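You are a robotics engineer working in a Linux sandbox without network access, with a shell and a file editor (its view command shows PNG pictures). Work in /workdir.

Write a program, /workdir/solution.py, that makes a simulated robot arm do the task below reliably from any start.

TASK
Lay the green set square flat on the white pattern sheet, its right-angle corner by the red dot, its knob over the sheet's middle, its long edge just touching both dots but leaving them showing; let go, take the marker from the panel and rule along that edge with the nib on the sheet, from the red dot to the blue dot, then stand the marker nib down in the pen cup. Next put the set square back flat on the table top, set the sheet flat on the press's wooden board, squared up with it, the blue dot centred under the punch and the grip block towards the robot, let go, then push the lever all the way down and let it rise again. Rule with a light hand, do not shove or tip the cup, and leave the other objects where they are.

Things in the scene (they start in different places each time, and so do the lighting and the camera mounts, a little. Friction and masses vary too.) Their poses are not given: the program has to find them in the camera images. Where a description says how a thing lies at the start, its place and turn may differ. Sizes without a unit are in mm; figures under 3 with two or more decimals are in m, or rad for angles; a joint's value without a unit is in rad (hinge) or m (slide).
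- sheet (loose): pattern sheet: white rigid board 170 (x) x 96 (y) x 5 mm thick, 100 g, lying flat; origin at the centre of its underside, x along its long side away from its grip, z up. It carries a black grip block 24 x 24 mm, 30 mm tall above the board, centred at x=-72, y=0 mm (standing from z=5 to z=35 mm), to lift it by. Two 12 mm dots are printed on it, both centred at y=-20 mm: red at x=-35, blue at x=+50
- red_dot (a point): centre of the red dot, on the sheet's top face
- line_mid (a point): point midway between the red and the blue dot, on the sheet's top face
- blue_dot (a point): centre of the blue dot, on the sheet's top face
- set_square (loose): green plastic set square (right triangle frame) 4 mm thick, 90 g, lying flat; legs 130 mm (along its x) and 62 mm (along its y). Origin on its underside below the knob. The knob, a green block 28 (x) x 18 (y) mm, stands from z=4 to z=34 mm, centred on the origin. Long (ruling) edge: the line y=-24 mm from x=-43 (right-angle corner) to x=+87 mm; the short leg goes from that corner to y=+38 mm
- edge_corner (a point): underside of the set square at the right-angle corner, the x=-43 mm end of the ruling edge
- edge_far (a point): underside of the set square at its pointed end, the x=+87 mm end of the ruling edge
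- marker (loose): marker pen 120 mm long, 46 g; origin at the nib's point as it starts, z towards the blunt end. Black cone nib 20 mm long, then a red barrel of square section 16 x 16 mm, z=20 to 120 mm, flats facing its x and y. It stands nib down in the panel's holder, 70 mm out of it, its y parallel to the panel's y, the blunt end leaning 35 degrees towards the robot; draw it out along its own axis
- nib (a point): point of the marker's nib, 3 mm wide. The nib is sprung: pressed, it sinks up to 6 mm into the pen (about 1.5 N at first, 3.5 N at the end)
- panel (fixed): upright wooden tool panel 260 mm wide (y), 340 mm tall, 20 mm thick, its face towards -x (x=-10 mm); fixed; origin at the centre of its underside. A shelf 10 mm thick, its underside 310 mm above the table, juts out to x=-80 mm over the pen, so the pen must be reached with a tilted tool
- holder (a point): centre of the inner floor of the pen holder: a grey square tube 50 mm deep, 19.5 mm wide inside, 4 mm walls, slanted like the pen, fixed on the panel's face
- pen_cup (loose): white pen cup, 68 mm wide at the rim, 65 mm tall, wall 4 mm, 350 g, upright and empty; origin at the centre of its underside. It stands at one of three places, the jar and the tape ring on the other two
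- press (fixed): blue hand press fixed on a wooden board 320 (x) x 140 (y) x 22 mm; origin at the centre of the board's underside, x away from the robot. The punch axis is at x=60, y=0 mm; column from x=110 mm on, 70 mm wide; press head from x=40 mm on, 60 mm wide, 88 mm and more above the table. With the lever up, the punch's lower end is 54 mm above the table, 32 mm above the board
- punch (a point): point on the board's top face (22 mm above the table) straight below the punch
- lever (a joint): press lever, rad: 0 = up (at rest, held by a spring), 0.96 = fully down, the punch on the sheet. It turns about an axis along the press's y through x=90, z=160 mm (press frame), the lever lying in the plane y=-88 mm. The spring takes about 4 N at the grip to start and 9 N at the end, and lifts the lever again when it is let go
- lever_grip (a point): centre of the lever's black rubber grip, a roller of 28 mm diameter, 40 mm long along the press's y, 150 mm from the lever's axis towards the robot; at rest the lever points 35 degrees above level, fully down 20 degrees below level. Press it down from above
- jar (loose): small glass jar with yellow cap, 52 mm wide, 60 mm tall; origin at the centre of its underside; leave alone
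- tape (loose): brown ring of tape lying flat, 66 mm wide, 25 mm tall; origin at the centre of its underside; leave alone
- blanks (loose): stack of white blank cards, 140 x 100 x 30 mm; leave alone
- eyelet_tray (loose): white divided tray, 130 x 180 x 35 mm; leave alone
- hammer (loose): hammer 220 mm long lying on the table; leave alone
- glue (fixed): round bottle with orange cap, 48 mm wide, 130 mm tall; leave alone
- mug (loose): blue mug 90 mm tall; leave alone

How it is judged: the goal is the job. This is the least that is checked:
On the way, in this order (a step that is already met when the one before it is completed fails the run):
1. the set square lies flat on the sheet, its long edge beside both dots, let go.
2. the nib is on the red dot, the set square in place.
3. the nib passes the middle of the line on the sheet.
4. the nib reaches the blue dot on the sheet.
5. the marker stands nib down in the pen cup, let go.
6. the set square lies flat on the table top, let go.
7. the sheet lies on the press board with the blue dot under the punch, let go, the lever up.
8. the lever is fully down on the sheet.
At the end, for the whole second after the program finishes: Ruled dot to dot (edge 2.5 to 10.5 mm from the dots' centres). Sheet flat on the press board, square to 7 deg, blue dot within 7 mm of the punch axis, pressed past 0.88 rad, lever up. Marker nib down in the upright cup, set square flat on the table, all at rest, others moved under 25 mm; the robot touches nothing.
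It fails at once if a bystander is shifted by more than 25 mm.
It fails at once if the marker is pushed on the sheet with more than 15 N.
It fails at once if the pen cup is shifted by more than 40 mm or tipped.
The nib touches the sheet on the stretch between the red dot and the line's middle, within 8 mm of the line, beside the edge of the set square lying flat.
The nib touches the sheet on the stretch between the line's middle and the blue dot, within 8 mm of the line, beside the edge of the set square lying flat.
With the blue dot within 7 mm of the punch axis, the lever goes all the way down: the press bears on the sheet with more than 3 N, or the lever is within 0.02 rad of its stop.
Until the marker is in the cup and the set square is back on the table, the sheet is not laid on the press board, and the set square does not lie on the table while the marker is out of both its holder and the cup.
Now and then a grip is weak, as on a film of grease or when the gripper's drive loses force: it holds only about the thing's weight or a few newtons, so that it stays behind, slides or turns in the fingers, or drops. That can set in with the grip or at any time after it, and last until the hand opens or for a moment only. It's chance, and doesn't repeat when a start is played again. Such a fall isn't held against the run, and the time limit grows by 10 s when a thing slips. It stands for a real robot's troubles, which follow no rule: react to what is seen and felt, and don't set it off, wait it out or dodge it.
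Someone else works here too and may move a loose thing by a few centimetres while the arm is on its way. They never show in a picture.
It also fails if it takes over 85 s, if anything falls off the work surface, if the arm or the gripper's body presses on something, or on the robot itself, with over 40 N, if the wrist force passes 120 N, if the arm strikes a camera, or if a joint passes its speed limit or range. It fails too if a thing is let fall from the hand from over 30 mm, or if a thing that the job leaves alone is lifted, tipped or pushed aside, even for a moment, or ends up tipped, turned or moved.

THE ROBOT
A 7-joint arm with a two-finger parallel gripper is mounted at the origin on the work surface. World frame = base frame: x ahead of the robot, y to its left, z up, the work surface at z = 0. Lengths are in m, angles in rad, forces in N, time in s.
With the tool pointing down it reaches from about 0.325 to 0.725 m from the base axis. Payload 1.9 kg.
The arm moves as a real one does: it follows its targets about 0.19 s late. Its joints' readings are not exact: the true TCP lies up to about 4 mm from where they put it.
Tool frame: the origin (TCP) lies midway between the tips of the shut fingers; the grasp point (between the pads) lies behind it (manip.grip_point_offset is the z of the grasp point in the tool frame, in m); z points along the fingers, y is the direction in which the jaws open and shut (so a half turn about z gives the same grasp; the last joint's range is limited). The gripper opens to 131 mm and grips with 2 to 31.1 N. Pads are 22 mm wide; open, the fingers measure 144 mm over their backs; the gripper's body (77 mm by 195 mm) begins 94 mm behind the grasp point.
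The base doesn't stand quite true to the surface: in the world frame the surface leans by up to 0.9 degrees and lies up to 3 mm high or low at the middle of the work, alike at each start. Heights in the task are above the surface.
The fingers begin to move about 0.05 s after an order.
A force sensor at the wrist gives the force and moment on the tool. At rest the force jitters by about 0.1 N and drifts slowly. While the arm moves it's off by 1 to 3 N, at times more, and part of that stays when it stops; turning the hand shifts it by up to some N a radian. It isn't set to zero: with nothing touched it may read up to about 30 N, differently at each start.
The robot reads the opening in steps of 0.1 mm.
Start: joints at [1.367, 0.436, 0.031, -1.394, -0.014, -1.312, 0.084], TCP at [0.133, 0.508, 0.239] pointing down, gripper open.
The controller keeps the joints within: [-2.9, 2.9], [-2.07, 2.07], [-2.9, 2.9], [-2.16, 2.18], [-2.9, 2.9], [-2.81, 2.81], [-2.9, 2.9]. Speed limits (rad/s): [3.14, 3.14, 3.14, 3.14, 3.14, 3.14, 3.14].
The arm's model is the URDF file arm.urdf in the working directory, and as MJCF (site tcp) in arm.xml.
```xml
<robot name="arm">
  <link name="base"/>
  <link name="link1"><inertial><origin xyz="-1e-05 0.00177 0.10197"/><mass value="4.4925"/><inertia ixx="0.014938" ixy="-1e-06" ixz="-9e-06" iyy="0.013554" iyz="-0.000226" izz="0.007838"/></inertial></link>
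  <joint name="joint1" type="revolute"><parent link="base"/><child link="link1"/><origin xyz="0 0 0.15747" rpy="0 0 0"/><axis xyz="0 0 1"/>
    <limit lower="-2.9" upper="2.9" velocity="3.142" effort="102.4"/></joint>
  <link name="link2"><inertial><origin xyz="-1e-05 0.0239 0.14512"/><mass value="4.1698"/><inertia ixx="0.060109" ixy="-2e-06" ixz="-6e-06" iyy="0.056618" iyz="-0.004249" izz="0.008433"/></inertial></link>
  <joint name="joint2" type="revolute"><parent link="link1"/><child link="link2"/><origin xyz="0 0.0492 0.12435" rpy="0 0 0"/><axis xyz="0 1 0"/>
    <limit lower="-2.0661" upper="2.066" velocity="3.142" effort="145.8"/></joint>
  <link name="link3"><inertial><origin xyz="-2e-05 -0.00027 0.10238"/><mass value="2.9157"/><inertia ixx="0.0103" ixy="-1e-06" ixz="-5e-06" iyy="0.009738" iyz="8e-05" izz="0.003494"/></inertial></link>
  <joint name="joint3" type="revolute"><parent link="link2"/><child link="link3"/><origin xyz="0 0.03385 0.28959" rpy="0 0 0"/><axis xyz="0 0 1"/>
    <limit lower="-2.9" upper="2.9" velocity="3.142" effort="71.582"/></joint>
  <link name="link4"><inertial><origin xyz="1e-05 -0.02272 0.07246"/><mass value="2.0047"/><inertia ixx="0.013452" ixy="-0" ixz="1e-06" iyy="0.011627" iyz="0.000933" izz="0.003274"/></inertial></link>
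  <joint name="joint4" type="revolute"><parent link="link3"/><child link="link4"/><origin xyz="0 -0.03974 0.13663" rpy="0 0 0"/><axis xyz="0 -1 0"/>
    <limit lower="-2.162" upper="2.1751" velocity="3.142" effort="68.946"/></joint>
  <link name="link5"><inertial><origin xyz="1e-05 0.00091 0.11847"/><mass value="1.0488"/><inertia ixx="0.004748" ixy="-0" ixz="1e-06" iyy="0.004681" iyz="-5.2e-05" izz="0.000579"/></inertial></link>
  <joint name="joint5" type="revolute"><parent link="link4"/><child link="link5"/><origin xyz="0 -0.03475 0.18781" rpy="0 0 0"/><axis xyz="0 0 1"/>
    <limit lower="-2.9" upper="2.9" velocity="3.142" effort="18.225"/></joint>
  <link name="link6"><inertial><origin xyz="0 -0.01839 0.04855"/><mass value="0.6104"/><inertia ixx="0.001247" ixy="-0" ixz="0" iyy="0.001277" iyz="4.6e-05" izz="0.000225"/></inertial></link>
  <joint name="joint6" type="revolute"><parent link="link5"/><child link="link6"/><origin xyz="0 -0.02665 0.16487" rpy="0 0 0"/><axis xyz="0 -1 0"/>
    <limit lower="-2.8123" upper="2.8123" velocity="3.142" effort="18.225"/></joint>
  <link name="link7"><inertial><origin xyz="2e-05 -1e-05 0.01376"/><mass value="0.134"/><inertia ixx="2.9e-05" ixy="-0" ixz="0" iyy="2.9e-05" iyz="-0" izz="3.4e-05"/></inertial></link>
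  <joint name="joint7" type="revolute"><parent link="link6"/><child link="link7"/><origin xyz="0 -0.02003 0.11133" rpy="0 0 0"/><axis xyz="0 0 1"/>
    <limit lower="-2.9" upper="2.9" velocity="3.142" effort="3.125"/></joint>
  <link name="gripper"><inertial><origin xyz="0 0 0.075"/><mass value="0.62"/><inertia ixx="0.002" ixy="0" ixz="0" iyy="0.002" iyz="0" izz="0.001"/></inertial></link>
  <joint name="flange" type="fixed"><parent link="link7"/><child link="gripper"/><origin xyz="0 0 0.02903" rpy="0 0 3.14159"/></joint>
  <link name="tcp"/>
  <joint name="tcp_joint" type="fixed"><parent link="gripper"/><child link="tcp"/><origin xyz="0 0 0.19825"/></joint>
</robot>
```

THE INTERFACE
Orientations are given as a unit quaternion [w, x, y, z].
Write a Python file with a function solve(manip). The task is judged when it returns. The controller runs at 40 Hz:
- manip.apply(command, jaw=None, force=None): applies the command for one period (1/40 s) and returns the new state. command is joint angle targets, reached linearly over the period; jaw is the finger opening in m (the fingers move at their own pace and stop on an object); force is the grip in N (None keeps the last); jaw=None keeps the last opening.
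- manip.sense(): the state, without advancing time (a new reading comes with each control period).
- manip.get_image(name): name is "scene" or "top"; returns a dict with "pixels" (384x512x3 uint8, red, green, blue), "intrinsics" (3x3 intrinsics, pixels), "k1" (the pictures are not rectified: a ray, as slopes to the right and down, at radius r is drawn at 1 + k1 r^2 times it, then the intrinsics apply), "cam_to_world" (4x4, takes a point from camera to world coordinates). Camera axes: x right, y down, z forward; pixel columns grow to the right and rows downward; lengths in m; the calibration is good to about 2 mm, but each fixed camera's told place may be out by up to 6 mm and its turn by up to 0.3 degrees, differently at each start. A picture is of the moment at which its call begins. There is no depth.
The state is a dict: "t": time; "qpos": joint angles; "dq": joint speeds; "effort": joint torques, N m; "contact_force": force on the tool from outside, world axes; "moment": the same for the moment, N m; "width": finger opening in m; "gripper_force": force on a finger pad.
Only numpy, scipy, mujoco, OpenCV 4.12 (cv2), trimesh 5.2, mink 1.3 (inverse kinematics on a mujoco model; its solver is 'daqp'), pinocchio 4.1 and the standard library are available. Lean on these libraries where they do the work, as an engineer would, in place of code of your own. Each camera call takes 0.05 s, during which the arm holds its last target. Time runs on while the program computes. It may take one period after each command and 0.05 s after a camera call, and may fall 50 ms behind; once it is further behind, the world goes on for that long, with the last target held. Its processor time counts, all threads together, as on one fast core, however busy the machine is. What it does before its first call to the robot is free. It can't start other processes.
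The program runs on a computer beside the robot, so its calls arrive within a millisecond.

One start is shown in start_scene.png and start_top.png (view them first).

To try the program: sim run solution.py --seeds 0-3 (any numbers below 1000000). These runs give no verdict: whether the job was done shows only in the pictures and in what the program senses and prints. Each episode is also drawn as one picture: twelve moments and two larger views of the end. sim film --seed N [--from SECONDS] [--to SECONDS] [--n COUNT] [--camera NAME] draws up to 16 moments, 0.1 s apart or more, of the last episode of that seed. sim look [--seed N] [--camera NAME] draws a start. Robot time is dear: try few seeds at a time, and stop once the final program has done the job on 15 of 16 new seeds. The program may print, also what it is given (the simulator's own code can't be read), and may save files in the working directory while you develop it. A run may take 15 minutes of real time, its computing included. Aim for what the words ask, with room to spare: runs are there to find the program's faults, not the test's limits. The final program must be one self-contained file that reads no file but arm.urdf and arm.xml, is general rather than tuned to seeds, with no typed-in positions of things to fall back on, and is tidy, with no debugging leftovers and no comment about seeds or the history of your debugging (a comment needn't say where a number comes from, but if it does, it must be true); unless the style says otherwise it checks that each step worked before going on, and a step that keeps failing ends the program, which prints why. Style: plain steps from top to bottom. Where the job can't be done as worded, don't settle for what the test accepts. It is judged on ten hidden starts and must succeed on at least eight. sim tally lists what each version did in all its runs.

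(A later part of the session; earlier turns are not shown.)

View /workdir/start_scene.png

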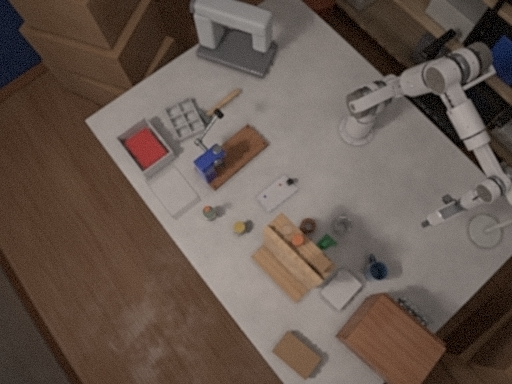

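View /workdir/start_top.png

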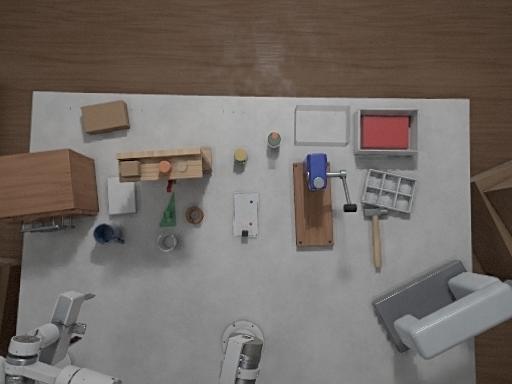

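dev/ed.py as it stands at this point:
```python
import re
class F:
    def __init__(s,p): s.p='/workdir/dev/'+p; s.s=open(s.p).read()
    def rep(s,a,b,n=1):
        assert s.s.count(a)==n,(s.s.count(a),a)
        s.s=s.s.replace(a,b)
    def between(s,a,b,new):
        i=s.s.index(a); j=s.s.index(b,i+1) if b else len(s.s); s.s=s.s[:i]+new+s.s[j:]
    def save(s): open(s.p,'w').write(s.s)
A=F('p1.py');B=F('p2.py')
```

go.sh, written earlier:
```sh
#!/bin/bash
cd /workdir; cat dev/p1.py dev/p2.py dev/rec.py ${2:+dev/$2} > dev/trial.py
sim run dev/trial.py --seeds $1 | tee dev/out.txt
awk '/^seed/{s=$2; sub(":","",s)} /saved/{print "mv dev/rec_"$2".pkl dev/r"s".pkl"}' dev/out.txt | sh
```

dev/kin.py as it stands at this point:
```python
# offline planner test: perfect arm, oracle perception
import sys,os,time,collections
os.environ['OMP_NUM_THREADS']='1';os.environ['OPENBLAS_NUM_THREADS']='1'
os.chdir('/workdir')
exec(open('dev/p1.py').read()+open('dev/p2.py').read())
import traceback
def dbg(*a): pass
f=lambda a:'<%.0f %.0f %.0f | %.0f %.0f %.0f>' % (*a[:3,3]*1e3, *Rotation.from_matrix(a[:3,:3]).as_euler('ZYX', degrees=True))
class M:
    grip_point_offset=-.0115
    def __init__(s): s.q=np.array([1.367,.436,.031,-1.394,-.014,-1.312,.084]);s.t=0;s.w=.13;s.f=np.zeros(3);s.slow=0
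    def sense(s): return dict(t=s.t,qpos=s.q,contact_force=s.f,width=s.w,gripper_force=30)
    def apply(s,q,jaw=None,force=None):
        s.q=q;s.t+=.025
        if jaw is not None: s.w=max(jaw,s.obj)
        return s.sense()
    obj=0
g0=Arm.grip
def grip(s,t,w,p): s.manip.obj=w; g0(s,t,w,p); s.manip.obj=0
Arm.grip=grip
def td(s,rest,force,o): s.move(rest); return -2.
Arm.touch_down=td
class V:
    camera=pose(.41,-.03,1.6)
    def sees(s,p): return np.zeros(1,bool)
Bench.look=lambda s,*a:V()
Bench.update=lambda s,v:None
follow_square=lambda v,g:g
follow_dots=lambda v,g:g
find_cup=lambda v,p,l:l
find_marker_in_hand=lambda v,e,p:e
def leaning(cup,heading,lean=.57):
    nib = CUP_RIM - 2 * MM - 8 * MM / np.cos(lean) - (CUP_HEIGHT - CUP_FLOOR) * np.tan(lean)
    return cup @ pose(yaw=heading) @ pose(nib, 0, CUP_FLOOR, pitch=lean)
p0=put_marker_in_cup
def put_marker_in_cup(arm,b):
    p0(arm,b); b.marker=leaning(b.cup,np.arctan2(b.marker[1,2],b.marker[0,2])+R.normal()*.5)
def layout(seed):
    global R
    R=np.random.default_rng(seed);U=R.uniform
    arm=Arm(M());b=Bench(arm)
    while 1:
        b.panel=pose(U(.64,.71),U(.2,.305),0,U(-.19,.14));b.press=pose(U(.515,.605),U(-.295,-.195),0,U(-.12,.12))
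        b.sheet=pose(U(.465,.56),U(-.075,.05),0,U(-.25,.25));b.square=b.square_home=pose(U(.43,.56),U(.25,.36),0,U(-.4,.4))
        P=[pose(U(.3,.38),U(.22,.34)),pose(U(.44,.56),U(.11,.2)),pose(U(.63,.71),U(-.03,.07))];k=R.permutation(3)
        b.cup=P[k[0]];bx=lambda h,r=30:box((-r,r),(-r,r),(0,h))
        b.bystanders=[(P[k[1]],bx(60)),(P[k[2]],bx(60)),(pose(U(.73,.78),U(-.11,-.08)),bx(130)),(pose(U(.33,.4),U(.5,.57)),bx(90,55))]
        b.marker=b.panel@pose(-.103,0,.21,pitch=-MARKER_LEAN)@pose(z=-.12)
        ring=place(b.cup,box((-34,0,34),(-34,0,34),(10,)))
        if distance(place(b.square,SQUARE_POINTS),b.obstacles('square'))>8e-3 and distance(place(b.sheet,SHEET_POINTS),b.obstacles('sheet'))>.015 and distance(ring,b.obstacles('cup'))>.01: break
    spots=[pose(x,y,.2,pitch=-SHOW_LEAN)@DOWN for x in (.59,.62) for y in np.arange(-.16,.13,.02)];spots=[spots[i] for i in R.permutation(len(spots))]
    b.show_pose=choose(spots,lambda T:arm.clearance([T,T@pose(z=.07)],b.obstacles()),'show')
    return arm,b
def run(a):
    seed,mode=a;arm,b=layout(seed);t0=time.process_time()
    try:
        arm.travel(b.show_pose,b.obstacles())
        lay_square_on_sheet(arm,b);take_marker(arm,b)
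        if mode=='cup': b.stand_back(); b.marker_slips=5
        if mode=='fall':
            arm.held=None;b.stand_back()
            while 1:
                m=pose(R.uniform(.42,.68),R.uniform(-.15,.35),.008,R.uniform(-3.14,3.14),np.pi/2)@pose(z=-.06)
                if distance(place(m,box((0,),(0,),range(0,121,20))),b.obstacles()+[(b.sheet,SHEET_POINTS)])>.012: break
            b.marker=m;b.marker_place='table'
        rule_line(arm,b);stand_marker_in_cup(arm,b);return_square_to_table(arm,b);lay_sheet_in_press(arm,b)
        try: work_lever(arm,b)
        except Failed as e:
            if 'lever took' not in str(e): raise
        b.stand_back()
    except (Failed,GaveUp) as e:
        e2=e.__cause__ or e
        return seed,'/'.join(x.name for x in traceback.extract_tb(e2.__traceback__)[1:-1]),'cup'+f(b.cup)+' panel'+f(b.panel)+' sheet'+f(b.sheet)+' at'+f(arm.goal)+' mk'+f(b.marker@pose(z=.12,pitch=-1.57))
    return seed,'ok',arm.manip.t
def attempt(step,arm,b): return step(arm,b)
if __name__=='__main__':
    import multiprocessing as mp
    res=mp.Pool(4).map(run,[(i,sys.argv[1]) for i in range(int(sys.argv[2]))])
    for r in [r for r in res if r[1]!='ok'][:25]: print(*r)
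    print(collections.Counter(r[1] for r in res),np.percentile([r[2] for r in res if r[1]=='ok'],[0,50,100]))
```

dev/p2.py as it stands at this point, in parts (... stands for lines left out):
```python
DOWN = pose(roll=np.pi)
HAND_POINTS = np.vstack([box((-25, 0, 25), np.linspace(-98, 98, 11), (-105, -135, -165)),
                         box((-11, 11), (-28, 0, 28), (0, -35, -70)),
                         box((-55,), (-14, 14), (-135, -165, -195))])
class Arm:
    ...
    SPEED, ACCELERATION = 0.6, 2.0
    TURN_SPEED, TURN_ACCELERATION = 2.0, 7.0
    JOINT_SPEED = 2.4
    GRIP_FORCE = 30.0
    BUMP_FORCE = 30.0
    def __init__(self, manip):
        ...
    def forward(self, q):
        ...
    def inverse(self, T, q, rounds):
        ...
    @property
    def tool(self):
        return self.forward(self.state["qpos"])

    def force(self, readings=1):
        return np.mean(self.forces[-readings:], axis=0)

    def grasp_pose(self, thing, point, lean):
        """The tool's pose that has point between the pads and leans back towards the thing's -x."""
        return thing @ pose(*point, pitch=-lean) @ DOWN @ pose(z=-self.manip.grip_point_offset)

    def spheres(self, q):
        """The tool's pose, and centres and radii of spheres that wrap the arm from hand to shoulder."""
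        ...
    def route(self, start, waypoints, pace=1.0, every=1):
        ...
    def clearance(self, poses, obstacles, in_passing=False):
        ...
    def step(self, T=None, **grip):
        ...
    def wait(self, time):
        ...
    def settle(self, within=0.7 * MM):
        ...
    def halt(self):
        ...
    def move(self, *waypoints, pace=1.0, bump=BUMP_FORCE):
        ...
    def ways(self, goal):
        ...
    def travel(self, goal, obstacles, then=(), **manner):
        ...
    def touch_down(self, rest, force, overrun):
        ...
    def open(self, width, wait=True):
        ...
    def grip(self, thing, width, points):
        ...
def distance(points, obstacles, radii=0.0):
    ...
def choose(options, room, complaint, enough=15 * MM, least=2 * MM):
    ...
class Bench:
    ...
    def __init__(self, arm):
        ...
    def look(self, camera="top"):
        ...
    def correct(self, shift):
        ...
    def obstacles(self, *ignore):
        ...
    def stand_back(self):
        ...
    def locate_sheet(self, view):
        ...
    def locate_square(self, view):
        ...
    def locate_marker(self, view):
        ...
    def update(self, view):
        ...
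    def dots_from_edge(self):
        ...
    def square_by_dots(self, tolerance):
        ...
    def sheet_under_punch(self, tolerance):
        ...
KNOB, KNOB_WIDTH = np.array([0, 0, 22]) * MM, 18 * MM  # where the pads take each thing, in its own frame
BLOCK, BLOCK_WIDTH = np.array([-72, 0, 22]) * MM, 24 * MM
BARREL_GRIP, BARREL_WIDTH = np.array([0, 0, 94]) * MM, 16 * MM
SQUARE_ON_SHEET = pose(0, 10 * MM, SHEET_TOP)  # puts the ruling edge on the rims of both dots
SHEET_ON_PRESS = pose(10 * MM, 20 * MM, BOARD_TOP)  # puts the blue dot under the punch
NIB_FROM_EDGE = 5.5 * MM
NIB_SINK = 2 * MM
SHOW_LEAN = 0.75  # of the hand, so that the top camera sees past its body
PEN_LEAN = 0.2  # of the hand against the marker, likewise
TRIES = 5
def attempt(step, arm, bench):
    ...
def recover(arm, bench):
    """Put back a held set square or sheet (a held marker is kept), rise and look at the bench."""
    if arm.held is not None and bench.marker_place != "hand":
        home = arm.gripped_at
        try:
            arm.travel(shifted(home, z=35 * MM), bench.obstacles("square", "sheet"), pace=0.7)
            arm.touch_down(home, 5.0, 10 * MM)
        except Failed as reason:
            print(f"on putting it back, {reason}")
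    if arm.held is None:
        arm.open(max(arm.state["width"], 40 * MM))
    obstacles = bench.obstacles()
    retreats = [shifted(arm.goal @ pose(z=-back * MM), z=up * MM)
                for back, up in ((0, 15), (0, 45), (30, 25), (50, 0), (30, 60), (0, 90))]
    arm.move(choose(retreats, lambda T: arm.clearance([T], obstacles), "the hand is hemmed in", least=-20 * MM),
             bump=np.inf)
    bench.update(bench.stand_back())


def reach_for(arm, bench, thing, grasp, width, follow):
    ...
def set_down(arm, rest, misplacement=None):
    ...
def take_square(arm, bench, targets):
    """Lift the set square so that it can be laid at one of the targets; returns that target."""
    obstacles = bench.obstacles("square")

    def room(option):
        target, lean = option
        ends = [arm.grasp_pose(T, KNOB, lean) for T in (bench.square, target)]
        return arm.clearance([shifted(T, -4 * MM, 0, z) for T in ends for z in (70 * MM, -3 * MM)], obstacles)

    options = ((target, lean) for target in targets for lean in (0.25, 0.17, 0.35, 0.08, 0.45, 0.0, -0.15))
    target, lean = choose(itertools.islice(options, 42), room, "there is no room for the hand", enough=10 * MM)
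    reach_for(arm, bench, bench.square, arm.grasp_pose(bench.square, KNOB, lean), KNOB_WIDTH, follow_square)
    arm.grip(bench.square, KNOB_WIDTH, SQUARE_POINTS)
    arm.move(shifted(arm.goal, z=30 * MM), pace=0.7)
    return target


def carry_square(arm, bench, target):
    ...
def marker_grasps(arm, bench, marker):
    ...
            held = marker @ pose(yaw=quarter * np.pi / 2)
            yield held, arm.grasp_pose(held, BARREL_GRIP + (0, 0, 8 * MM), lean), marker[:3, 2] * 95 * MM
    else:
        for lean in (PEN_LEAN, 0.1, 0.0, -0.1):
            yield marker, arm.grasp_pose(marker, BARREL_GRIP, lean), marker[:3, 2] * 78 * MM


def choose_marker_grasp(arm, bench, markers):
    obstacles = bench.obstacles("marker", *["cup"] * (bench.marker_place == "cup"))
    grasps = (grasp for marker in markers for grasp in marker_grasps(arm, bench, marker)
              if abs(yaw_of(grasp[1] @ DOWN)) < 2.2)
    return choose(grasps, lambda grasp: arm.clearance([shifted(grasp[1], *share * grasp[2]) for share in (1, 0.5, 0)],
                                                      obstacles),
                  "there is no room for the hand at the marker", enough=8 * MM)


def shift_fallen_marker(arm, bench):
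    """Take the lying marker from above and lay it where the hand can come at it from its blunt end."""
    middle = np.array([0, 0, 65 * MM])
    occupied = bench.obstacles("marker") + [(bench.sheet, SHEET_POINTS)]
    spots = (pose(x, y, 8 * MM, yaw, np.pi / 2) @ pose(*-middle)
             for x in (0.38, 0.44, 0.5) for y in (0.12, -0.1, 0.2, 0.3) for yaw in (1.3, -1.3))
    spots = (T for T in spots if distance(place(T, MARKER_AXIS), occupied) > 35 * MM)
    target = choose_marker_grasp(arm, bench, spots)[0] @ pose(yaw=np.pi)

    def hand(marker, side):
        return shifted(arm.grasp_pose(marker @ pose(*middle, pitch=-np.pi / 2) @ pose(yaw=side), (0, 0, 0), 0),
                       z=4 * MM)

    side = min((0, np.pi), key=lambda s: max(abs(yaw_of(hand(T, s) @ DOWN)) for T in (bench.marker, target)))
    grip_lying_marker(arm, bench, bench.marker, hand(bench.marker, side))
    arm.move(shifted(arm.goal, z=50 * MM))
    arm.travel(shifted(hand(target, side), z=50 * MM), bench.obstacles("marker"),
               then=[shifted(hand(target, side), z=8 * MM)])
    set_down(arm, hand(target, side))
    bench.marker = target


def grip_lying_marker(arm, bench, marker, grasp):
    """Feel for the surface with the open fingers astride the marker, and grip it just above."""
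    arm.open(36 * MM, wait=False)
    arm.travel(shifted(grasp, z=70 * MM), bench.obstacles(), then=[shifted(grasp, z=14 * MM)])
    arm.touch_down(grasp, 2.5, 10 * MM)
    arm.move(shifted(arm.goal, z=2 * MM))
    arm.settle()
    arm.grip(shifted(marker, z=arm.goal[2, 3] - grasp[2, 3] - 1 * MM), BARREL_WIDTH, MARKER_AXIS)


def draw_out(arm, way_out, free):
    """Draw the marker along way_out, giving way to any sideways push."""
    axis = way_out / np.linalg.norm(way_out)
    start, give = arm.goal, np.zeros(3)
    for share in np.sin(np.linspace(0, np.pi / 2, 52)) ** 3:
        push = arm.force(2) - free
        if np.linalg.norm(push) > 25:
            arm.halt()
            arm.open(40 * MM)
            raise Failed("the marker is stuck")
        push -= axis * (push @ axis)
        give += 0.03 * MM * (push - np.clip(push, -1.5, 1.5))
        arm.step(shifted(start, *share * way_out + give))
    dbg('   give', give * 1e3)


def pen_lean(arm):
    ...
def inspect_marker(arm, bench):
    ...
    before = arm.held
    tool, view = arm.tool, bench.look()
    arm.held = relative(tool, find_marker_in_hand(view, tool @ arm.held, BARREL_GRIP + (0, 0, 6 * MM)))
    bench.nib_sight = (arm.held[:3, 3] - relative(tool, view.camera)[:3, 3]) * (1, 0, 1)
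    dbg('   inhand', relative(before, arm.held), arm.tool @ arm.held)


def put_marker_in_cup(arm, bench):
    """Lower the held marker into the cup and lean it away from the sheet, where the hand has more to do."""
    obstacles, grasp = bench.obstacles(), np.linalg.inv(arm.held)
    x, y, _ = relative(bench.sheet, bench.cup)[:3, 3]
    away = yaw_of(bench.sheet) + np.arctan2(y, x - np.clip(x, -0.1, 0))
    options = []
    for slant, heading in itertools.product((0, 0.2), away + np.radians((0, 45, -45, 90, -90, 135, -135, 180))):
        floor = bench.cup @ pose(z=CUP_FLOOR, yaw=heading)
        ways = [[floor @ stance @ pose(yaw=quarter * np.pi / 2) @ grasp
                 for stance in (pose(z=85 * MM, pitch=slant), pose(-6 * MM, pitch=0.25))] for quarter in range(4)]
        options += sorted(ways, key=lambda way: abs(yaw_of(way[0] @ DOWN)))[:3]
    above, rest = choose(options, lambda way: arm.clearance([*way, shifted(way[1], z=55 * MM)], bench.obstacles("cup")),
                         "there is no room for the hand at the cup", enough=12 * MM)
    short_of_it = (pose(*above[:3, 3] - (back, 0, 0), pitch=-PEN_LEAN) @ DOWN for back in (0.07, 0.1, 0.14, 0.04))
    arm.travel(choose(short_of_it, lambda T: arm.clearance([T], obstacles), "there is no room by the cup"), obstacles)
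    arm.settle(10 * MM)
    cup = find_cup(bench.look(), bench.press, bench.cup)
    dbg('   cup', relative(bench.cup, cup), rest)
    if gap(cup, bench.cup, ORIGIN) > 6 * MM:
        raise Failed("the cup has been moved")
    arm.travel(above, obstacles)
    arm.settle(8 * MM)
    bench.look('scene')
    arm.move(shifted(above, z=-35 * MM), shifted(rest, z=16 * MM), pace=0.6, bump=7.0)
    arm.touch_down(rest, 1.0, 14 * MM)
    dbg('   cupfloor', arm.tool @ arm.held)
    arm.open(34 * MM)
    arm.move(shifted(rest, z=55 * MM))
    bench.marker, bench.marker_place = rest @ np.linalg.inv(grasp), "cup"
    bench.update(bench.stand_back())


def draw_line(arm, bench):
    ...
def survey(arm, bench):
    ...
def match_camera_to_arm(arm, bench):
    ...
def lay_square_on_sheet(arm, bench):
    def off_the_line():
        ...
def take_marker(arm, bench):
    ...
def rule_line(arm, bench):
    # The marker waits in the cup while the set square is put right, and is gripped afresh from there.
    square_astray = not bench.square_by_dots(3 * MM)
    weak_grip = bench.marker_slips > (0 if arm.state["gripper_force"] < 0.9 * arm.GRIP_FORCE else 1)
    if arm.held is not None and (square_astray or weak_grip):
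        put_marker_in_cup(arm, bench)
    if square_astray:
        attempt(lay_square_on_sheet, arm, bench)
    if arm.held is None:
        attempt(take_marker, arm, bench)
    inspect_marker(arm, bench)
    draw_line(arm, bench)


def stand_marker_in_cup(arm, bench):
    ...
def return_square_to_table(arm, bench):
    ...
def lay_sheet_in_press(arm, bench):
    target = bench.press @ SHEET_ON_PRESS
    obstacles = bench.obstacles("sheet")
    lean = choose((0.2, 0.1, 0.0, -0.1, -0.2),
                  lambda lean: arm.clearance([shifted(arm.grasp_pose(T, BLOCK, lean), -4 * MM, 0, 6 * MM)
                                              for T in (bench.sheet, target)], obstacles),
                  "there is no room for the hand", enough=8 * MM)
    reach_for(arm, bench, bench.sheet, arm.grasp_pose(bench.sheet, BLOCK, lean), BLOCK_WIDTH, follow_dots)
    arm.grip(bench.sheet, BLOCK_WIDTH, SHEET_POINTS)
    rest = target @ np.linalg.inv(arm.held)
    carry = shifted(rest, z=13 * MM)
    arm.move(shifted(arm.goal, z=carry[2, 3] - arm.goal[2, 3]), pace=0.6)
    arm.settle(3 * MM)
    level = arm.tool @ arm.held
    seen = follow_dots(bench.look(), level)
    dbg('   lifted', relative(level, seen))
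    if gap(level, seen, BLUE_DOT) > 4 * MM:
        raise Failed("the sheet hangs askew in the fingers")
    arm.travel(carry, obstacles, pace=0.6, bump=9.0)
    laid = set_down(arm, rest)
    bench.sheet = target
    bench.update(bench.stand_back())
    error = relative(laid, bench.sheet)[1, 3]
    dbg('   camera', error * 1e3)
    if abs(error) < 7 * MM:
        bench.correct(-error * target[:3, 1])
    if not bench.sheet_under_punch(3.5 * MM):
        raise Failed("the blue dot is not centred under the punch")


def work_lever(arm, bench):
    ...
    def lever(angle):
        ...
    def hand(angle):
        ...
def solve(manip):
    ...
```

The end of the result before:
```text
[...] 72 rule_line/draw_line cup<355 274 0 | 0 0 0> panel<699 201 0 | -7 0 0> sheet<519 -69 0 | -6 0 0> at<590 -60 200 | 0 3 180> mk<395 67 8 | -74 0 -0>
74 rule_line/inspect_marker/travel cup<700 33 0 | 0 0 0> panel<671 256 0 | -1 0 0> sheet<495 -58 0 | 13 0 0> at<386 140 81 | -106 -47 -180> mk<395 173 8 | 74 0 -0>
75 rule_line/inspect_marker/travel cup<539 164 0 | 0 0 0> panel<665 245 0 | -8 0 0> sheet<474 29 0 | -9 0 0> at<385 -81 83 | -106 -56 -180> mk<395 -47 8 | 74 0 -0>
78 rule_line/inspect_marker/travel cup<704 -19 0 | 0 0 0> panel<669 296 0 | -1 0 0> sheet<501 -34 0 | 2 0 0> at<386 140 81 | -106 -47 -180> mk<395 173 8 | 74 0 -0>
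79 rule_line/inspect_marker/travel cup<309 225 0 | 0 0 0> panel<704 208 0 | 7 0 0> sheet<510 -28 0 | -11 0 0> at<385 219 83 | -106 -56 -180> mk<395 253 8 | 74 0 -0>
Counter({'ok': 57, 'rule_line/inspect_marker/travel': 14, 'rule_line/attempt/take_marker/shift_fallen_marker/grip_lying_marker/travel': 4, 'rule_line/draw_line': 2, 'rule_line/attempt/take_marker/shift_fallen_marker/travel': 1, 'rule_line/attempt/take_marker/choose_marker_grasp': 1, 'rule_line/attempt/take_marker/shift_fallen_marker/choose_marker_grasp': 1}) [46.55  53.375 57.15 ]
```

```bash
cd /workdir/dev; python3 - <<'E'
from ed import *
B.between("def put_marker_in_cup","        floor = bench.cup",'''def put_marker_in_cup(arm, bench):
    """Lower the held marker into the cup, lean it towards the rim and let go."""
    obstacles, grasp = bench.obstacles(), np.linalg.inv(arm.held)
    over_sheet = [(bench.sheet, box((-135, 30), (-115, 125), (0, 200)))]

    def awkwardness(heading):
        """It should lean clear of the hand's work over the sheet, and where it can be taken again."""
        end, wrist = place(bench.cup @ pose(yaw=heading), [(0.047, 0, 0.105), (0.2, 0, 0.33)])
        return (abs(np.hypot(*wrist[:2]) - 0.5) + (distance(end[None], over_sheet) < 0)
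                + 0.5 * (distance(wrist[None], obstacles) < 0.08))

    options = []
    for slant, heading in itertools.product((0, 0.2), sorted(np.radians(range(0, 360, 30)), key=awkwardness)):
''')
B.between("def shift_fallen_marker","def grip_lying_marker",'''def shift_fallen_marker(arm, bench):
    """Take the lying marker by its middle and lay it where the hand can come at it from its blunt end."""
    middle = pose(z=65 * MM, pitch=-np.pi / 2)
    obstacles = bench.obstacles("marker")
    spots = (pose(x, y, 8 * MM, yaw) @ np.linalg.inv(middle)
             for yaw in (-1.3, -1.7, 1.6) for x in (0.4, 0.46, 0.52) for y in (0.12, 0.2, 0.3, -0.1))
    spots = (T for T in spots if distance(place(T, MARKER_AXIS), obstacles + [(bench.sheet, SHEET_POINTS)]) > 35 * MM)
    target = choose_marker_grasp(arm, bench, spots)[0] @ pose(yaw=np.pi)
    pairs = ([shifted(arm.grasp_pose(T @ middle @ pose(yaw=side), ORIGIN, lean), z=(4 + 7 * abs(lean)) * MM)
              for T in (bench.marker, target)] for lean in (0, 0.35, -0.35, 0.7, -0.7) for side in (0, np.pi))
    grasp, rest = choose((pair for pair in pairs if np.ptp([0] + [yaw_of(T @ DOWN) for T in pair]) < 3),
                         lambda pair: arm.clearance([shifted(T, z=z) for T in pair for z in (70 * MM, 0)], obstacles),
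                         "the marker lies out of the hand's reach", enough=8 * MM)
    grip_lying_marker(arm, bench, bench.marker, grasp)
    arm.move(shifted(arm.goal, z=50 * MM))
    arm.travel(shifted(rest, z=50 * MM), obstacles, then=[shifted(rest, z=10 * MM)])
    bench.marker = set_down(arm, rest)


''')
B.rep('''    def grasp_pose(''','''    @property
    def grip_is_weak(self):
        return self.state["gripper_force"] < 0.85 * self.GRIP_FORCE

    def grasp_pose(''')
B.rep('''0 if arm.state["gripper_force"] < 0.9 * arm.GRIP_FORCE else 1''',"0 if arm.grip_is_weak else 1")
B.rep('''        push -= axis''','''        if arm.grip_is_weak and 0.05 < share < 0.3:
            arm.move(start)
            arm.settle(2 * MM)
            arm.open(40 * MM)
            raise Failed("the grip is too weak to carry the marker")
        push -= axis''')
B.rep('''    arm.move(shifted(arm.goal, z=30 * MM), pace=0.7)
''','''    arm.move(shifted(arm.goal, z=30 * MM), pace=0.7)
    if arm.grip_is_weak:
        raise Failed("the grip is too weak to carry the set square")
''')
B.rep('''    if gap(level, seen, BLUE_DOT) > 4 * MM:
        raise Failed("the sheet hangs askew in the fingers")''','''    if gap(level, seen, BLUE_DOT) > 4 * MM or arm.grip_is_weak:
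        raise Failed("the sheet does not sit firm and level in the fingers")''')
B.rep('''            arm.travel(shifted(home, z=35 * MM), bench.obstacles("square", "sheet"), pace=0.7)
''','''            arm.travel(shifted(home, z=30 * MM), bench.obstacles("square", "sheet"),
                       then=[shifted(home, z=14 * MM)], pace=0.7)
''')
B.save()
E
for m in "nominal 160" "cup 80" "fall 80"; do python3 kin.py $m | cut -c1-250| tail -9; done
```

```text
Counter({'ok': 160}) [38.6   41.275 45.475]
15 rule_line/attempt/take_marker/choose_marker_grasp cup<538 200 0 | 0 0 0> panel<642 281 0 | -3 0 0> sheet<519 -33 0 | 10 0 0> at<310 80 200 | 0 0 180> mk<573 171 105 | -39 -57 0>
31 rule_line/attempt/take_marker/choose_marker_grasp cup<653 0 0 | 0 0 0> panel<703 207 0 | 2 0 0> sheet<470 -53 0 | 14 0 0> at<310 9 200 | 0 0 180> mk<654 46 105 | 89 -57 0>
67 rule_line/attempt/take_marker/choose_marker_grasp cup<657 8 0 | 0 0 0> panel<669 213 0 | -1 0 0> sheet<494 -31 0 | -12 0 0> at<310 17 200 | 0 0 180> mk<632 47 105 | 122 -57 0>
Counter({'ok': 77, 'rule_line/attempt/take_marker/choose_marker_grasp': 3}) [47.075 50.5   56.375]
35 rule_line/attempt/take_marker/choose_marker_grasp cup<635 -2 0 | 0 0 0> panel<663 290 0 | -6 0 0> sheet<472 12 0 | -10 0 0> at<400 200 46 | -97 0 -180> mk<393 145 7 | -97 0 -0>
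36 rule_line/attempt/take_marker/grip_lying_marker/travel cup<662 -10 0 | 0 0 0> panel<672 259 0 | -6 0 0> sheet<473 -16 0 | 8 0 0> at<400 120 46 | -74 0 180> mk<415 67 7 | -74 0 -0>
41 rule_line/attempt/take_marker/choose_marker_grasp cup<327 272 0 | 0 0 0> panel<707 281 0 | -9 0 0> sheet<514 0 0 | -5 0 0> at<402 113 53 | -74 -40 180> mk<415 67 7 | -74 0 -0>
46 rule_line/attempt/take_marker/choose_marker_grasp cup<471 126 0 | 0 0 0> panel<653 267 0 | -2 0 0> sheet<535 7 0 | 11 0 0> at<460 307 53 | 92 -40 180> mk<458 355 7 | 92 0 0>
48 rule_line/attempt/take_marker/shift_fallen_marker cup<684 41 0 | 0 0 0> panel<667 263 0 | -1 0 0> sheet<521 -9 0 | 8 0 0> at<310 80 200 | 0 0 180> mk<414 190 8 | -169 0 0>
52 rule_line/draw_line cup<309 229 0 | 0 0 0> panel<683 260 0 | -1 0 0> sheet<503 -73 0 | -7 0 0> at<590 -0 200 | 0 3 180> mk<415 67 7 | -74 0 -0>
54 rule_line/attempt/take_marker/shift_fallen_marker cup<697 39 0 | 0 0 0> panel<683 300 0 | 7 0 0> sheet<507 4 0 | -10 0 0> at<310 80 200 | 0 0 180> mk<641 -51 8 | 95 0 0>
55 rule_line/attempt/take_marker/shift_fallen_marker cup<677 21 0 | 0 0 0> panel<698 291 0 | -7 0 0> sheet<532 43 0 | -12 0 0> at<310 80 200 | 0 0 180> mk<614 340 8 | 87 0 0>
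Counter({'ok': 46, 'rule_line/attempt/take_marker/choose_marker_grasp': 15, 'rule_line/attempt/take_marker/shift_fallen_marker': 14, 'rule_line/attempt/take_marker/grip_lying_marker/travel': 2, 'rule_line/draw_line': 2, 'return_square_to_table/take_s
```

```bash
cd /workdir/dev; python3 - <<'E'
from ed import *
B.between("    spots = (pose(x, y, 8 * MM, yaw) @ np.linalg.inv(middle)","    grip_lying_marker(arm, bench, bench.marker, grasp)",'''    turns = sorted((-1.3, -1.0, 1.5), key=lambda yaw: abs(yaw - yaw_of(bench.marker)) > 2.8)
    spots = (pose(x, y, 8 * MM, yaw) @ np.linalg.inv(middle)
             for yaw in turns for y in (0.3, 0.22, 0.12, -0.11) for x in (0.47, 0.52, 0.42))
    spots = (T for T in spots if distance(place(T, MARKER_AXIS), obstacles + [(bench.sheet, SHEET_POINTS)]) > 35 * MM)
    target = choose_marker_grasp(arm, bench, spots, leeway=12 * MM)[0] @ pose(yaw=np.pi)
    pairs = ([shifted(arm.grasp_pose(T @ middle @ pose(yaw=side), ORIGIN, lean), z=(4 + 7 * abs(lean)) * MM)
              for T in (bench.marker, target)] for lean in (0, 0.35, -0.35, 0.7, -0.7) for side in (0, np.pi))
    grasp, rest = choose(pairs, lambda pair: arm.clearance([shifted(T, z=z) for T in pair for z in (70 * MM, 0)],
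                                                           obstacles),
                         "the marker lies out of the hand's reach", enough=5 * MM, least=-4 * MM)
''')
B.between("def choose_marker_grasp","def shift_fallen",'''def choose_marker_grasp(arm, bench, markers, leeway=0.0):
    """The first of marker_grasps, for any of these poses of the marker, that the arm has room for."""
    def room(option):
        _, grasp, way_out = option
        return arm.clearance([shifted(grasp, *share * way_out - (leeway, 0, 0)) for share in (1, 0.5, 0)], obstacles)

    obstacles = bench.obstacles("marker", bench.marker_place)
    options = (option for marker in markers for option in marker_grasps(arm, bench, marker)
               if abs(yaw_of(option[1] @ DOWN)) < 2.3)
    return choose(options, room, "there is no room for the hand at the marker", enough=8 * MM)


''')
B.save()
E
for m in "fall 80"; do python3 kin.py $m | cut -c1-350| tail -19; done;  ./go.sh 9-12 | grep -vE " seen|give|tips|grasp <"
```

```text
12 rule_line/attempt/take_marker/shift_fallen_marker cup<490 151 0 | 0 0 0> panel<658 299 0 | -7 0 0> sheet<529 -61 0 | 11 0 0> at<310 80 200 | 0 0 180> mk<631 367 8 | 82 0 0>
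14 rule_line/attempt/take_marker/shift_fallen_marker/choose_marker_grasp cup<328 311 0 | 0 0 0> panel<670 270 0 | -10 0 0> sheet<468 41 0 | 7 0 0> at<310 80 200 | 0 0 180> mk<538 -94 8 | -161 0 -0>
16 rule_line/attempt/take_marker/shift_fallen_marker cup<555 199 0 | 0 0 0> panel<680 245 0 | -9 0 0> sheet<548 32 0 | -13 0 0> at<310 80 200 | 0 0 180> mk<637 214 8 | 54 0 0>
17 rule_line/attempt/take_marker/shift_fallen_marker cup<540 113 0 | 0 0 0> panel<699 217 0 | -0 0 0> sheet<506 1 0 | 7 0 0> at<310 80 200 | 0 0 180> mk<566 178 8 | 18 0 0>
18 rule_line/attempt/take_marker/shift_fallen_marker cup<688 -17 0 | 0 0 0> panel<641 297 0 | -8 0 0> sheet<517 -27 0 | 11 0 0> at<310 80 200 | 0 0 180> mk<368 172 8 | -163 0 0>
19 rule_line/attempt/take_marker/shift_fallen_marker cup<664 -17 0 | 0 0 0> panel<672 282 0 | -1 0 0> sheet<526 -7 0 | -11 0 0> at<310 80 200 | 0 -0 180> mk<583 257 8 | -101 0 0>
20 rule_line/attempt/take_marker/grip_lying_marker/travel cup<446 183 0 | 0 0 0> panel<660 248 0 | -9 0 0> sheet<474 48 0 | 6 0 0> at<520 224 49 | 86 -20 180> mk<524 275 7 | 86 0 -0>
21 rule_line/attempt/take_marker/choose_marker_grasp cup<542 173 0 | 0 0 0> panel<695 264 0 | 3 0 0> sheet<505 -61 0 | 13 0 0> at<470 300 46 | 86 0 180> mk<474 355 7 | 86 0 -0>
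23 rule_line/attempt/take_marker/grip_lying_marker/travel cup<673 38 0 | 0 0 0> panel<689 267 0 | -8 0 0> sheet<484 -48 0 | 6 0 0> at<470 304 49 | 86 -20 180> mk<474 355 7 | 86 0 -0>
27 rule_line/attempt/take_marker/choose_marker_grasp cup<369 329 0 | 0 0 0> panel<689 233 0 | -9 0 0> sheet<466 -50 0 | -6 0 0> at<470 300 46 | 86 0 180> mk<474 355 7 | 86 0 -0>
28 rule_line/attempt/take_marker/choose_marker_grasp cup<324 243 0 | 0 0 0> panel<700 286 0 | -10 0 0> sheet<516 49 0 | 13 0 0> at<421 307 53 | 86 -40 180> mk<424 355 7 | 86 0 -0>
29 rule_line/attempt/take_marker/choose_marker_grasp cup<377 246 0 | 0 0 0> panel<659 280 0 | 7 0 0> sheet<490 -27 0 | 2 0 0> at<520 300 46 | -74 0 180> mk<535 247 7 | -74 0 -0>
32 rule_line/attempt/take_marker/choose_marker_grasp cup<695 42 0 | 0 0 0> panel<697 301 0 | -8 0 0> sheet<500 -1 0 | -13 0 0> at<470 300 46 | -74 0 180> mk<485 247 7 | -74 0 -0>
36 rule_line/attempt/take_marker/grip_lying_marker/travel cup<662 -10 0 | 0 0 0> panel<672 259 0 | -6 0 0> sheet<473 -16 0 | 8 0 0> at<470 120 46 | -74 0 180> mk<485 67 7 | -74 0 -0>
41 rule_line/attempt/take_marker/choose_marker_grasp cup<327 272 0 | 0 0 0> panel<707 281 0 | -9 0 0> sheet<514 0 0 | -5 0 0> at<422 213 53 | -74 -40 180> mk<435 167 7 | -74 0 -0>
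42 rule_line/attempt/take_marker/choose_marker_grasp cup<684 14 0 | 0 0 0> panel<703 282 0 | -7 0 0> sheet<530 18 0 | 13 0 0> at<520 300 46 | -74 -0 180> mk<535 247 7 | -74 0 -0>
44 rule_line/attempt/take_marker/choose_marker_grasp cup<526 112 0 | 0 0 0> panel<649 227 0 | -3 0 0> sheet<480 -33 0 | 5 0 0> at<420 120 46 | 86 0 180> mk<424 175 7 | 86 0 -0>
45 rule_line/attempt/take_marker/choose_marker_grasp cup<695 57 0 | 0 0 0> panel<680 255 0 | 4 0 0> sheet<541 -1 0 | -3 0 0> at<470 300 46 | -74 0 180> mk<485 247 7 | -74 0 -0>
Counter({'ok': 36, 'rule_line/attempt/take_marker/choose_marker_grasp': 26, 'rule_line/attempt/take_marker/shift_fallen_marker': 9, 'rule_line/attempt/take_marker/grip_lying_marker/travel': 6, 'rule_line/attempt/take_marker/shift_fallen_marker/choose_marker_grasp': 2, 'rule_line/draw_line': 1}) [45.925 52.925 57.525]
seed 9: ran (61.38 s, 0.13 s of it while the program computed)
  peaks (forces smoothed over 0.04 s; joint_speed as a share of its limit): {'wrist_N': 22.37, 'joint_speed': 0.63}; upsets: ['set_square was moved 22 mm at 4.9 s']
  printed:
    0.00 == survey
    0.16 == match_camera_to_arm
    3.56 == lay_square_on_sheet
    5.58    again <-14.4 -14.5 0.0 | -0.0 0.0 0.0> <481.2 276.5 10.9 | -6.6 -14.3 180.0>
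    5.5 s, lay_square_on_sheet: it has been moved
    6.83 == lay_square_on_sheet
    8.01    again <5.2 -1.4 0.0 | 0.0 0.0 0.0> <461.7 266.3 10.9 | -6.9 -14.3 180.0>
    12.86    misplaced [ 0.09 -0.68 -0.  ]
    12.86    down <467.2 -3.5 5.7 | 7.7 0.0 0.0>
    14.28    camera -1.004
    14.28    dots [-34.36  50.63] [4.48 5.77]
    14.28 == take_marker
    17.23    PADFORCE 21.0
    17.8 s, take_marker: the grip is too weak to carry the marker
    19.21 == take_marker
    23.06 == rule_line
    23.06    dots [-34.24  50.75] [4.42 5.73]
    25.21    ends [ 3.23 -7.13] 0.486
    25.21    inhand <10.3 -0.0 2.6 | 0.0 -6.4 -0.0> <637.6 -141.3 136.2 | -0.0 -37.9 -0.2>
    26.41    again <1.2 -0.1 0.0 | -0.0 0.0 0.0> <427.6 -39.3 85.1 | 8.5 -11.5 180.0>
    27.66    nib <435.7 -38.2 8.7 | 8.5 -6.4 -0.0>
    30.71    load 1.745 2.850
    31.16 == stand_marker_in_cup
    32.21    ends [0.86 1.21] 0.377
    32.21    inhand <0.0 0.0 -0.0 | 0.0 0.0 -0.0> <629.8 -139.8 130.0 | -0.0 -31.2 -0.0>
    33.01    cup <0.0 0.0 0.0 | 0.0 0.0 0.0> <622.7 -20.5 82.2 | 30.0 -19.4 180.0>
    35.93    cupfloor <639.8 -11.0 9.4 | 30.0 -14.4 -0.0>
    37.56    dots [-34.27  50.73] [4.55 5.6 ]
    37.56 == return_square_to_table
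    38.63    again <1.0 0.0 0.0 | -0.0 0.0 0.0> <469.0 -3.3 15.9 | 8.4 -14.3 180.0>
    43.41    down <478.0 278.3 -0.7 | -7.2 0.0 0.0>
    44.98 == lay_sheet_in_press
    46.03    again <0.5 -0.1 0.0 | 0.0 0.0 0.0> <399.5 -21.5 10.7 | 7.6 -11.5 180.0>
    47.93    lifted <-1.4 -0.3 -0.0 | 0.0 0.0 0.0>
    50.96    down <559.4 -267.8 22.7 | 2.9 0.0 0.0>
    52.41    camera 0.075
    52.41    punch [-0.72 -0.84  0.  ] -1.051
    52.41 == work_lever
    52.41    punch [-0.72 -0.84  0.  ] -1.051
    57.11    bottom 0.997 21.993 0.002 [-9.87  4.5  19.83]
    60.01    punch [-0.71 -1.02  0.  ] -1.232
    Done after 60.0 s.
    saved 41025655
seed 10: ran (54.76 s, 0.16 s of it while the program computed)
  peaks (forces smoothed over 0.04 s; joint_speed as a share of its limit): {'wrist_N': 21.69, 'joint_speed': 0.63}
  printed:
    0.00 == survey
    0.16 == match_camera_to_arm
    2.78 == lay_square_on_sheet
    3.98    again <1.1 -0.2 0.0 | -0.0 0.0 0.0> <460.6 256.4 10.9 | -7.2 -14.3 180.0>
    8.91    misplaced [-0.04  0.27  0.  ]
    8.91    down <542.4 -40.6 5.4 | 9.2 0.0 0.0>
    10.43    camera 0.632
    10.43    dots [-31.63  53.37] [6.43 6.97]
    10.43 == take_marker
    14.63 == rule_line
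    14.63    dots [-31.63  53.37] [6.43 6.97]
    16.01    ends [-3.12 -5.15] 0.278
    16.01    inhand <4.3 -0.0 -4.2 | 0.0 -1.5 0.0> <636.3 59.1 128.1 | -0.1 -33.1 -0.0>
    17.33    again <2.5 -0.7 0.0 | 0.0 0.0 0.0> <509.7 -76.0 91.9 | 9.6 -11.5 180.0>
    19.18    nib <511.8 -75.7 2.6 | 9.6 -1.6 -0.0>
    22.23    load 1.595 2.919
    22.68 == stand_marker_in_cup
    23.81    ends [-0.66  0.42] 0.282
    23.81    inhand <-0.0 -0.0 0.0 | -0.0 0.0 0.0> <634.2 61.3 125.4 | 0.2 -31.1 0.1>
    25.16    cup <-0.1 0.6 0.0 | 0.0 0.0 0.0> <344.7 299.0 88.2 | 32.5 -9.6 165.5>
    28.81    cupfloor <355.4 280.2 2.1 | 30.0 -0.0 -14.3>
    30.26    dots [-31.2  53.8] [6.57 7.09]
    30.26 == return_square_to_table
    31.48    again <2.4 -0.6 0.0 | -0.0 0.0 0.0> <541.2 -40.6 15.9 | 9.6 -14.3 180.0>
    36.36    down <455.7 256.6 -0.6 | -6.6 0.0 0.0>
    37.88 == lay_sheet_in_press
    39.06    again <-0.1 -0.1 0.0 | 0.0 0.0 0.0> <475.6 -62.5 10.7 | 9.2 -11.5 180.0>
    40.91    lifted <-0.3 0.2 0.0 | 0.0 0.0 -0.0>
    43.78    down <607.8 -269.2 22.6 | -5.0 0.0 0.0>
    45.31    camera 0.421
    45.31    punch [-0.91  0.08  0.  ] -0.395
    45.31 == work_lever
    45.31    punch [-0.91  0.08  0.  ] -0.395
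    50.28    bottom 1.004 20.776 0.002 [-10.31   5.58  18.03]
    53.36    punch [-0.93  0.16  0.  ] -0.343
    Done after 53.3 s.
    saved 43672514
seed 11: ran (57.34 s, 0.12 s of it while the program computed)
  peaks (forces smoothed over 0.04 s; joint_speed as a share of its limit): {'wrist_N': 23.38, 'joint_speed': 0.69}
  printed:
    0.00 == survey
    0.15 == match_camera_to_arm
    3.38 == lay_square_on_sheet
    5.20    again <4.7 -1.4 0.0 | -0.0 0.0 0.0> <475.0 283.4 10.9 | 9.2 -14.3 180.0>
    10.20    misplaced [-0.32 -1.56 -0.  ]
    11.65    down <563.6 46.2 5.3 | -11.6 0.0 0.0>
    13.20    camera -1.413
    13.20    dots [-37.91  47.08] [5.5  7.04]
    13.20 == take_marker
    17.27 == rule_line
    17.27    dots [-37.91  47.08] [5.5  7.04]
    18.02    PADFORCE 16.9
    18.05    PADFORCE 7.1
    18.10    PADFORCE 30.0
    19.30    ends [-4.08 -1.41] 0.433
    19.30    inhand <-0.6 -0.0 -4.5 | -0.0 1.3 -0.0> <632.1 -101.3 124.7 | -0.1 -30.2 -0.1>
    20.57    again <1.0 -0.3 0.0 | 0.0 0.0 0.0> <525.1 23.3 92.2 | -10.6 -11.5 180.0>
    22.27    nib <522.5 23.8 3.9 | -10.6 1.3 0.0>
    25.32    load 1.855 2.620
    25.77 == stand_marker_in_cup
    26.85    ends [1.02 1.02] 0.394
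    26.85    inhand <-0.0 -0.0 -0.0 | -0.0 0.0 -0.0> <631.7 -100.6 124.0 | -0.5 -29.7 0.1>
    27.68    cup <-0.3 0.6 0.0 | 0.0 0.0 0.0> <689.5 -20.6 88.8 | -0.0 -27.1 180.0>
    30.77    cupfloor <711.1 -20.8 6.0 | 0.0 -14.4 -0.0>
    32.58    dots [-37.57  47.4 ] [5.29 7.15]
    32.58 == return_square_to_table
    33.77    again <2.2 -0.8 0.0 | -0.0 0.0 0.0> <568.3 45.2 15.9 | -10.4 -14.3 180.0>
    38.75    down <473.2 285.1 -0.3 | 8.0 0.0 0.0>
    40.33 == lay_sheet_in_press
    41.42    again <-0.0 0.3 0.0 | -0.0 0.0 0.0> <493.5 50.1 10.7 | -11.6 -11.5 180.0>
    43.27    lifted <0.6 -0.1 -0.0 | 0.0 0.0 -0.0>
    46.60    down <608.3 -244.8 22.9 | -6.7 0.0 0.0>
    48.10    camera 1.275
    48.10    punch [2.05 1.22 0.  ] -0.062
    48.10 == work_lever
    48.10    punch [2.05 1.22 0.  ] -0.062
    53.00    bottom 1.007 22.164 0.002 [-9.9   5.96 19.62]
    55.98    punch [2.04 1.53 0.  ] 0.170
    Done after 55.9 s.
    saved 40688174
seed 12: ran (59.83 s, 0.26 s of it while the program computed)
  peaks (forces smoothed over 0.04 s; joint_speed as a share of its limit): {'wrist_N': 23.74, 'joint_speed': 0.6}
  printed:
    0.00 == survey
    0.10 == match_camera_to_arm
    3.00 == lay_square_on_sheet
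    4.47    again <-1.0 0.4 0.0 | 0.0 0.0 0.0> <455.6 267.4 10.9 | -1.1 -14.3 180.0>
    9.30    misplaced [0.08 1.8  0.  ]
    10.55    down <557.3 35.5 5.2 | -2.6 0.0 0.0>
    12.10    camera 1.134
    12.10    dots [-33.64  51.36] [5.4  5.23]
    12.10 == take_marker
    15.03    PADFORCE 16.8
    15.05    PADFORCE 7.1
    15.6 s, take_marker: the grip is too weak to carry the marker
    17.00 == take_marker
    21.00 == rule_line
    21.00    dots [-33.68  51.32] [5.43 5.24]
    23.00    ends [ 4.91 -7.81] 0.587
    23.00    inhand <11.7 0.0 4.4 | 0.0 -7.6 -0.0> <667.7 -40.9 139.1 | -0.0 -39.1 -0.1>
    24.12    again <-2.3 0.6 0.0 | 0.0 0.0 0.0> <510.6 8.3 83.3 | -2.8 -11.5 180.0>
    25.27    nib <520.2 7.8 10.1 | -2.8 -7.6 0.0>
    26.70    nib <520.4 7.9 5.1 | -2.7 -7.7 -0.0>
    29.75    load 1.978 2.901
    30.20 == stand_marker_in_cup
    31.10    ends [0.33 4.79] 0.408
    31.10    inhand <-5.2 -0.0 1.4 | 0.0 2.7 -0.0> <653.9 -40.1 124.4 | -0.1 -28.3 0.0>
    32.30    cup <0.0 0.0 0.0 | 0.0 0.0 0.0> <546.5 160.0 85.5 | -0.0 -20.9 180.0>
    35.10    cupfloor <562.6 160.1 6.3 | 0.0 -14.4 0.0>
    36.62    dots [-33.53  51.47] [5.33 5.32]
    36.62 == return_square_to_table
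    37.83    again <-1.8 0.5 0.0 | 0.0 0.0 0.0> <558.7 35.4 15.9 | -2.7 -14.3 180.0>
    42.75    down <452.6 266.3 -0.4 | -0.9 0.0 0.0>
    44.27 == lay_sheet_in_press
    45.40    again <0.4 -0.0 0.0 | 0.0 0.0 0.0> <487.3 29.4 10.7 | -2.7 -11.5 180.0>
    47.25    lifted <0.5 -0.6 -0.0 | 0.0 0.0 -0.0>
    49.98    down <549.0 -183.2 22.6 | -4.8 0.0 0.0>
    51.40    camera 0.785
    51.40    punch [0.28 1.09 0.  ] 0.348
    51.40 == work_lever
    51.40    punch [0.28 1.09 0.  ] 0.348
    55.80    bottom 0.979 22.800 0.002 [-9.88  4.3  20.5 ]
    58.45    punch [0.25 0.49 0.  ] -0.041
    Done after 58.4 s.
    saved 41942065
seed 9 drawn, picture: /workdir/pics/film_32_9.png
seed 10 drawn, picture: /workdir/pics/film_32_10.png
seed 11 drawn, picture: /workdir/pics/film_32_11.png
seed 12 drawn, picture: /workdir/pics/film_32_12.png
4 run
```

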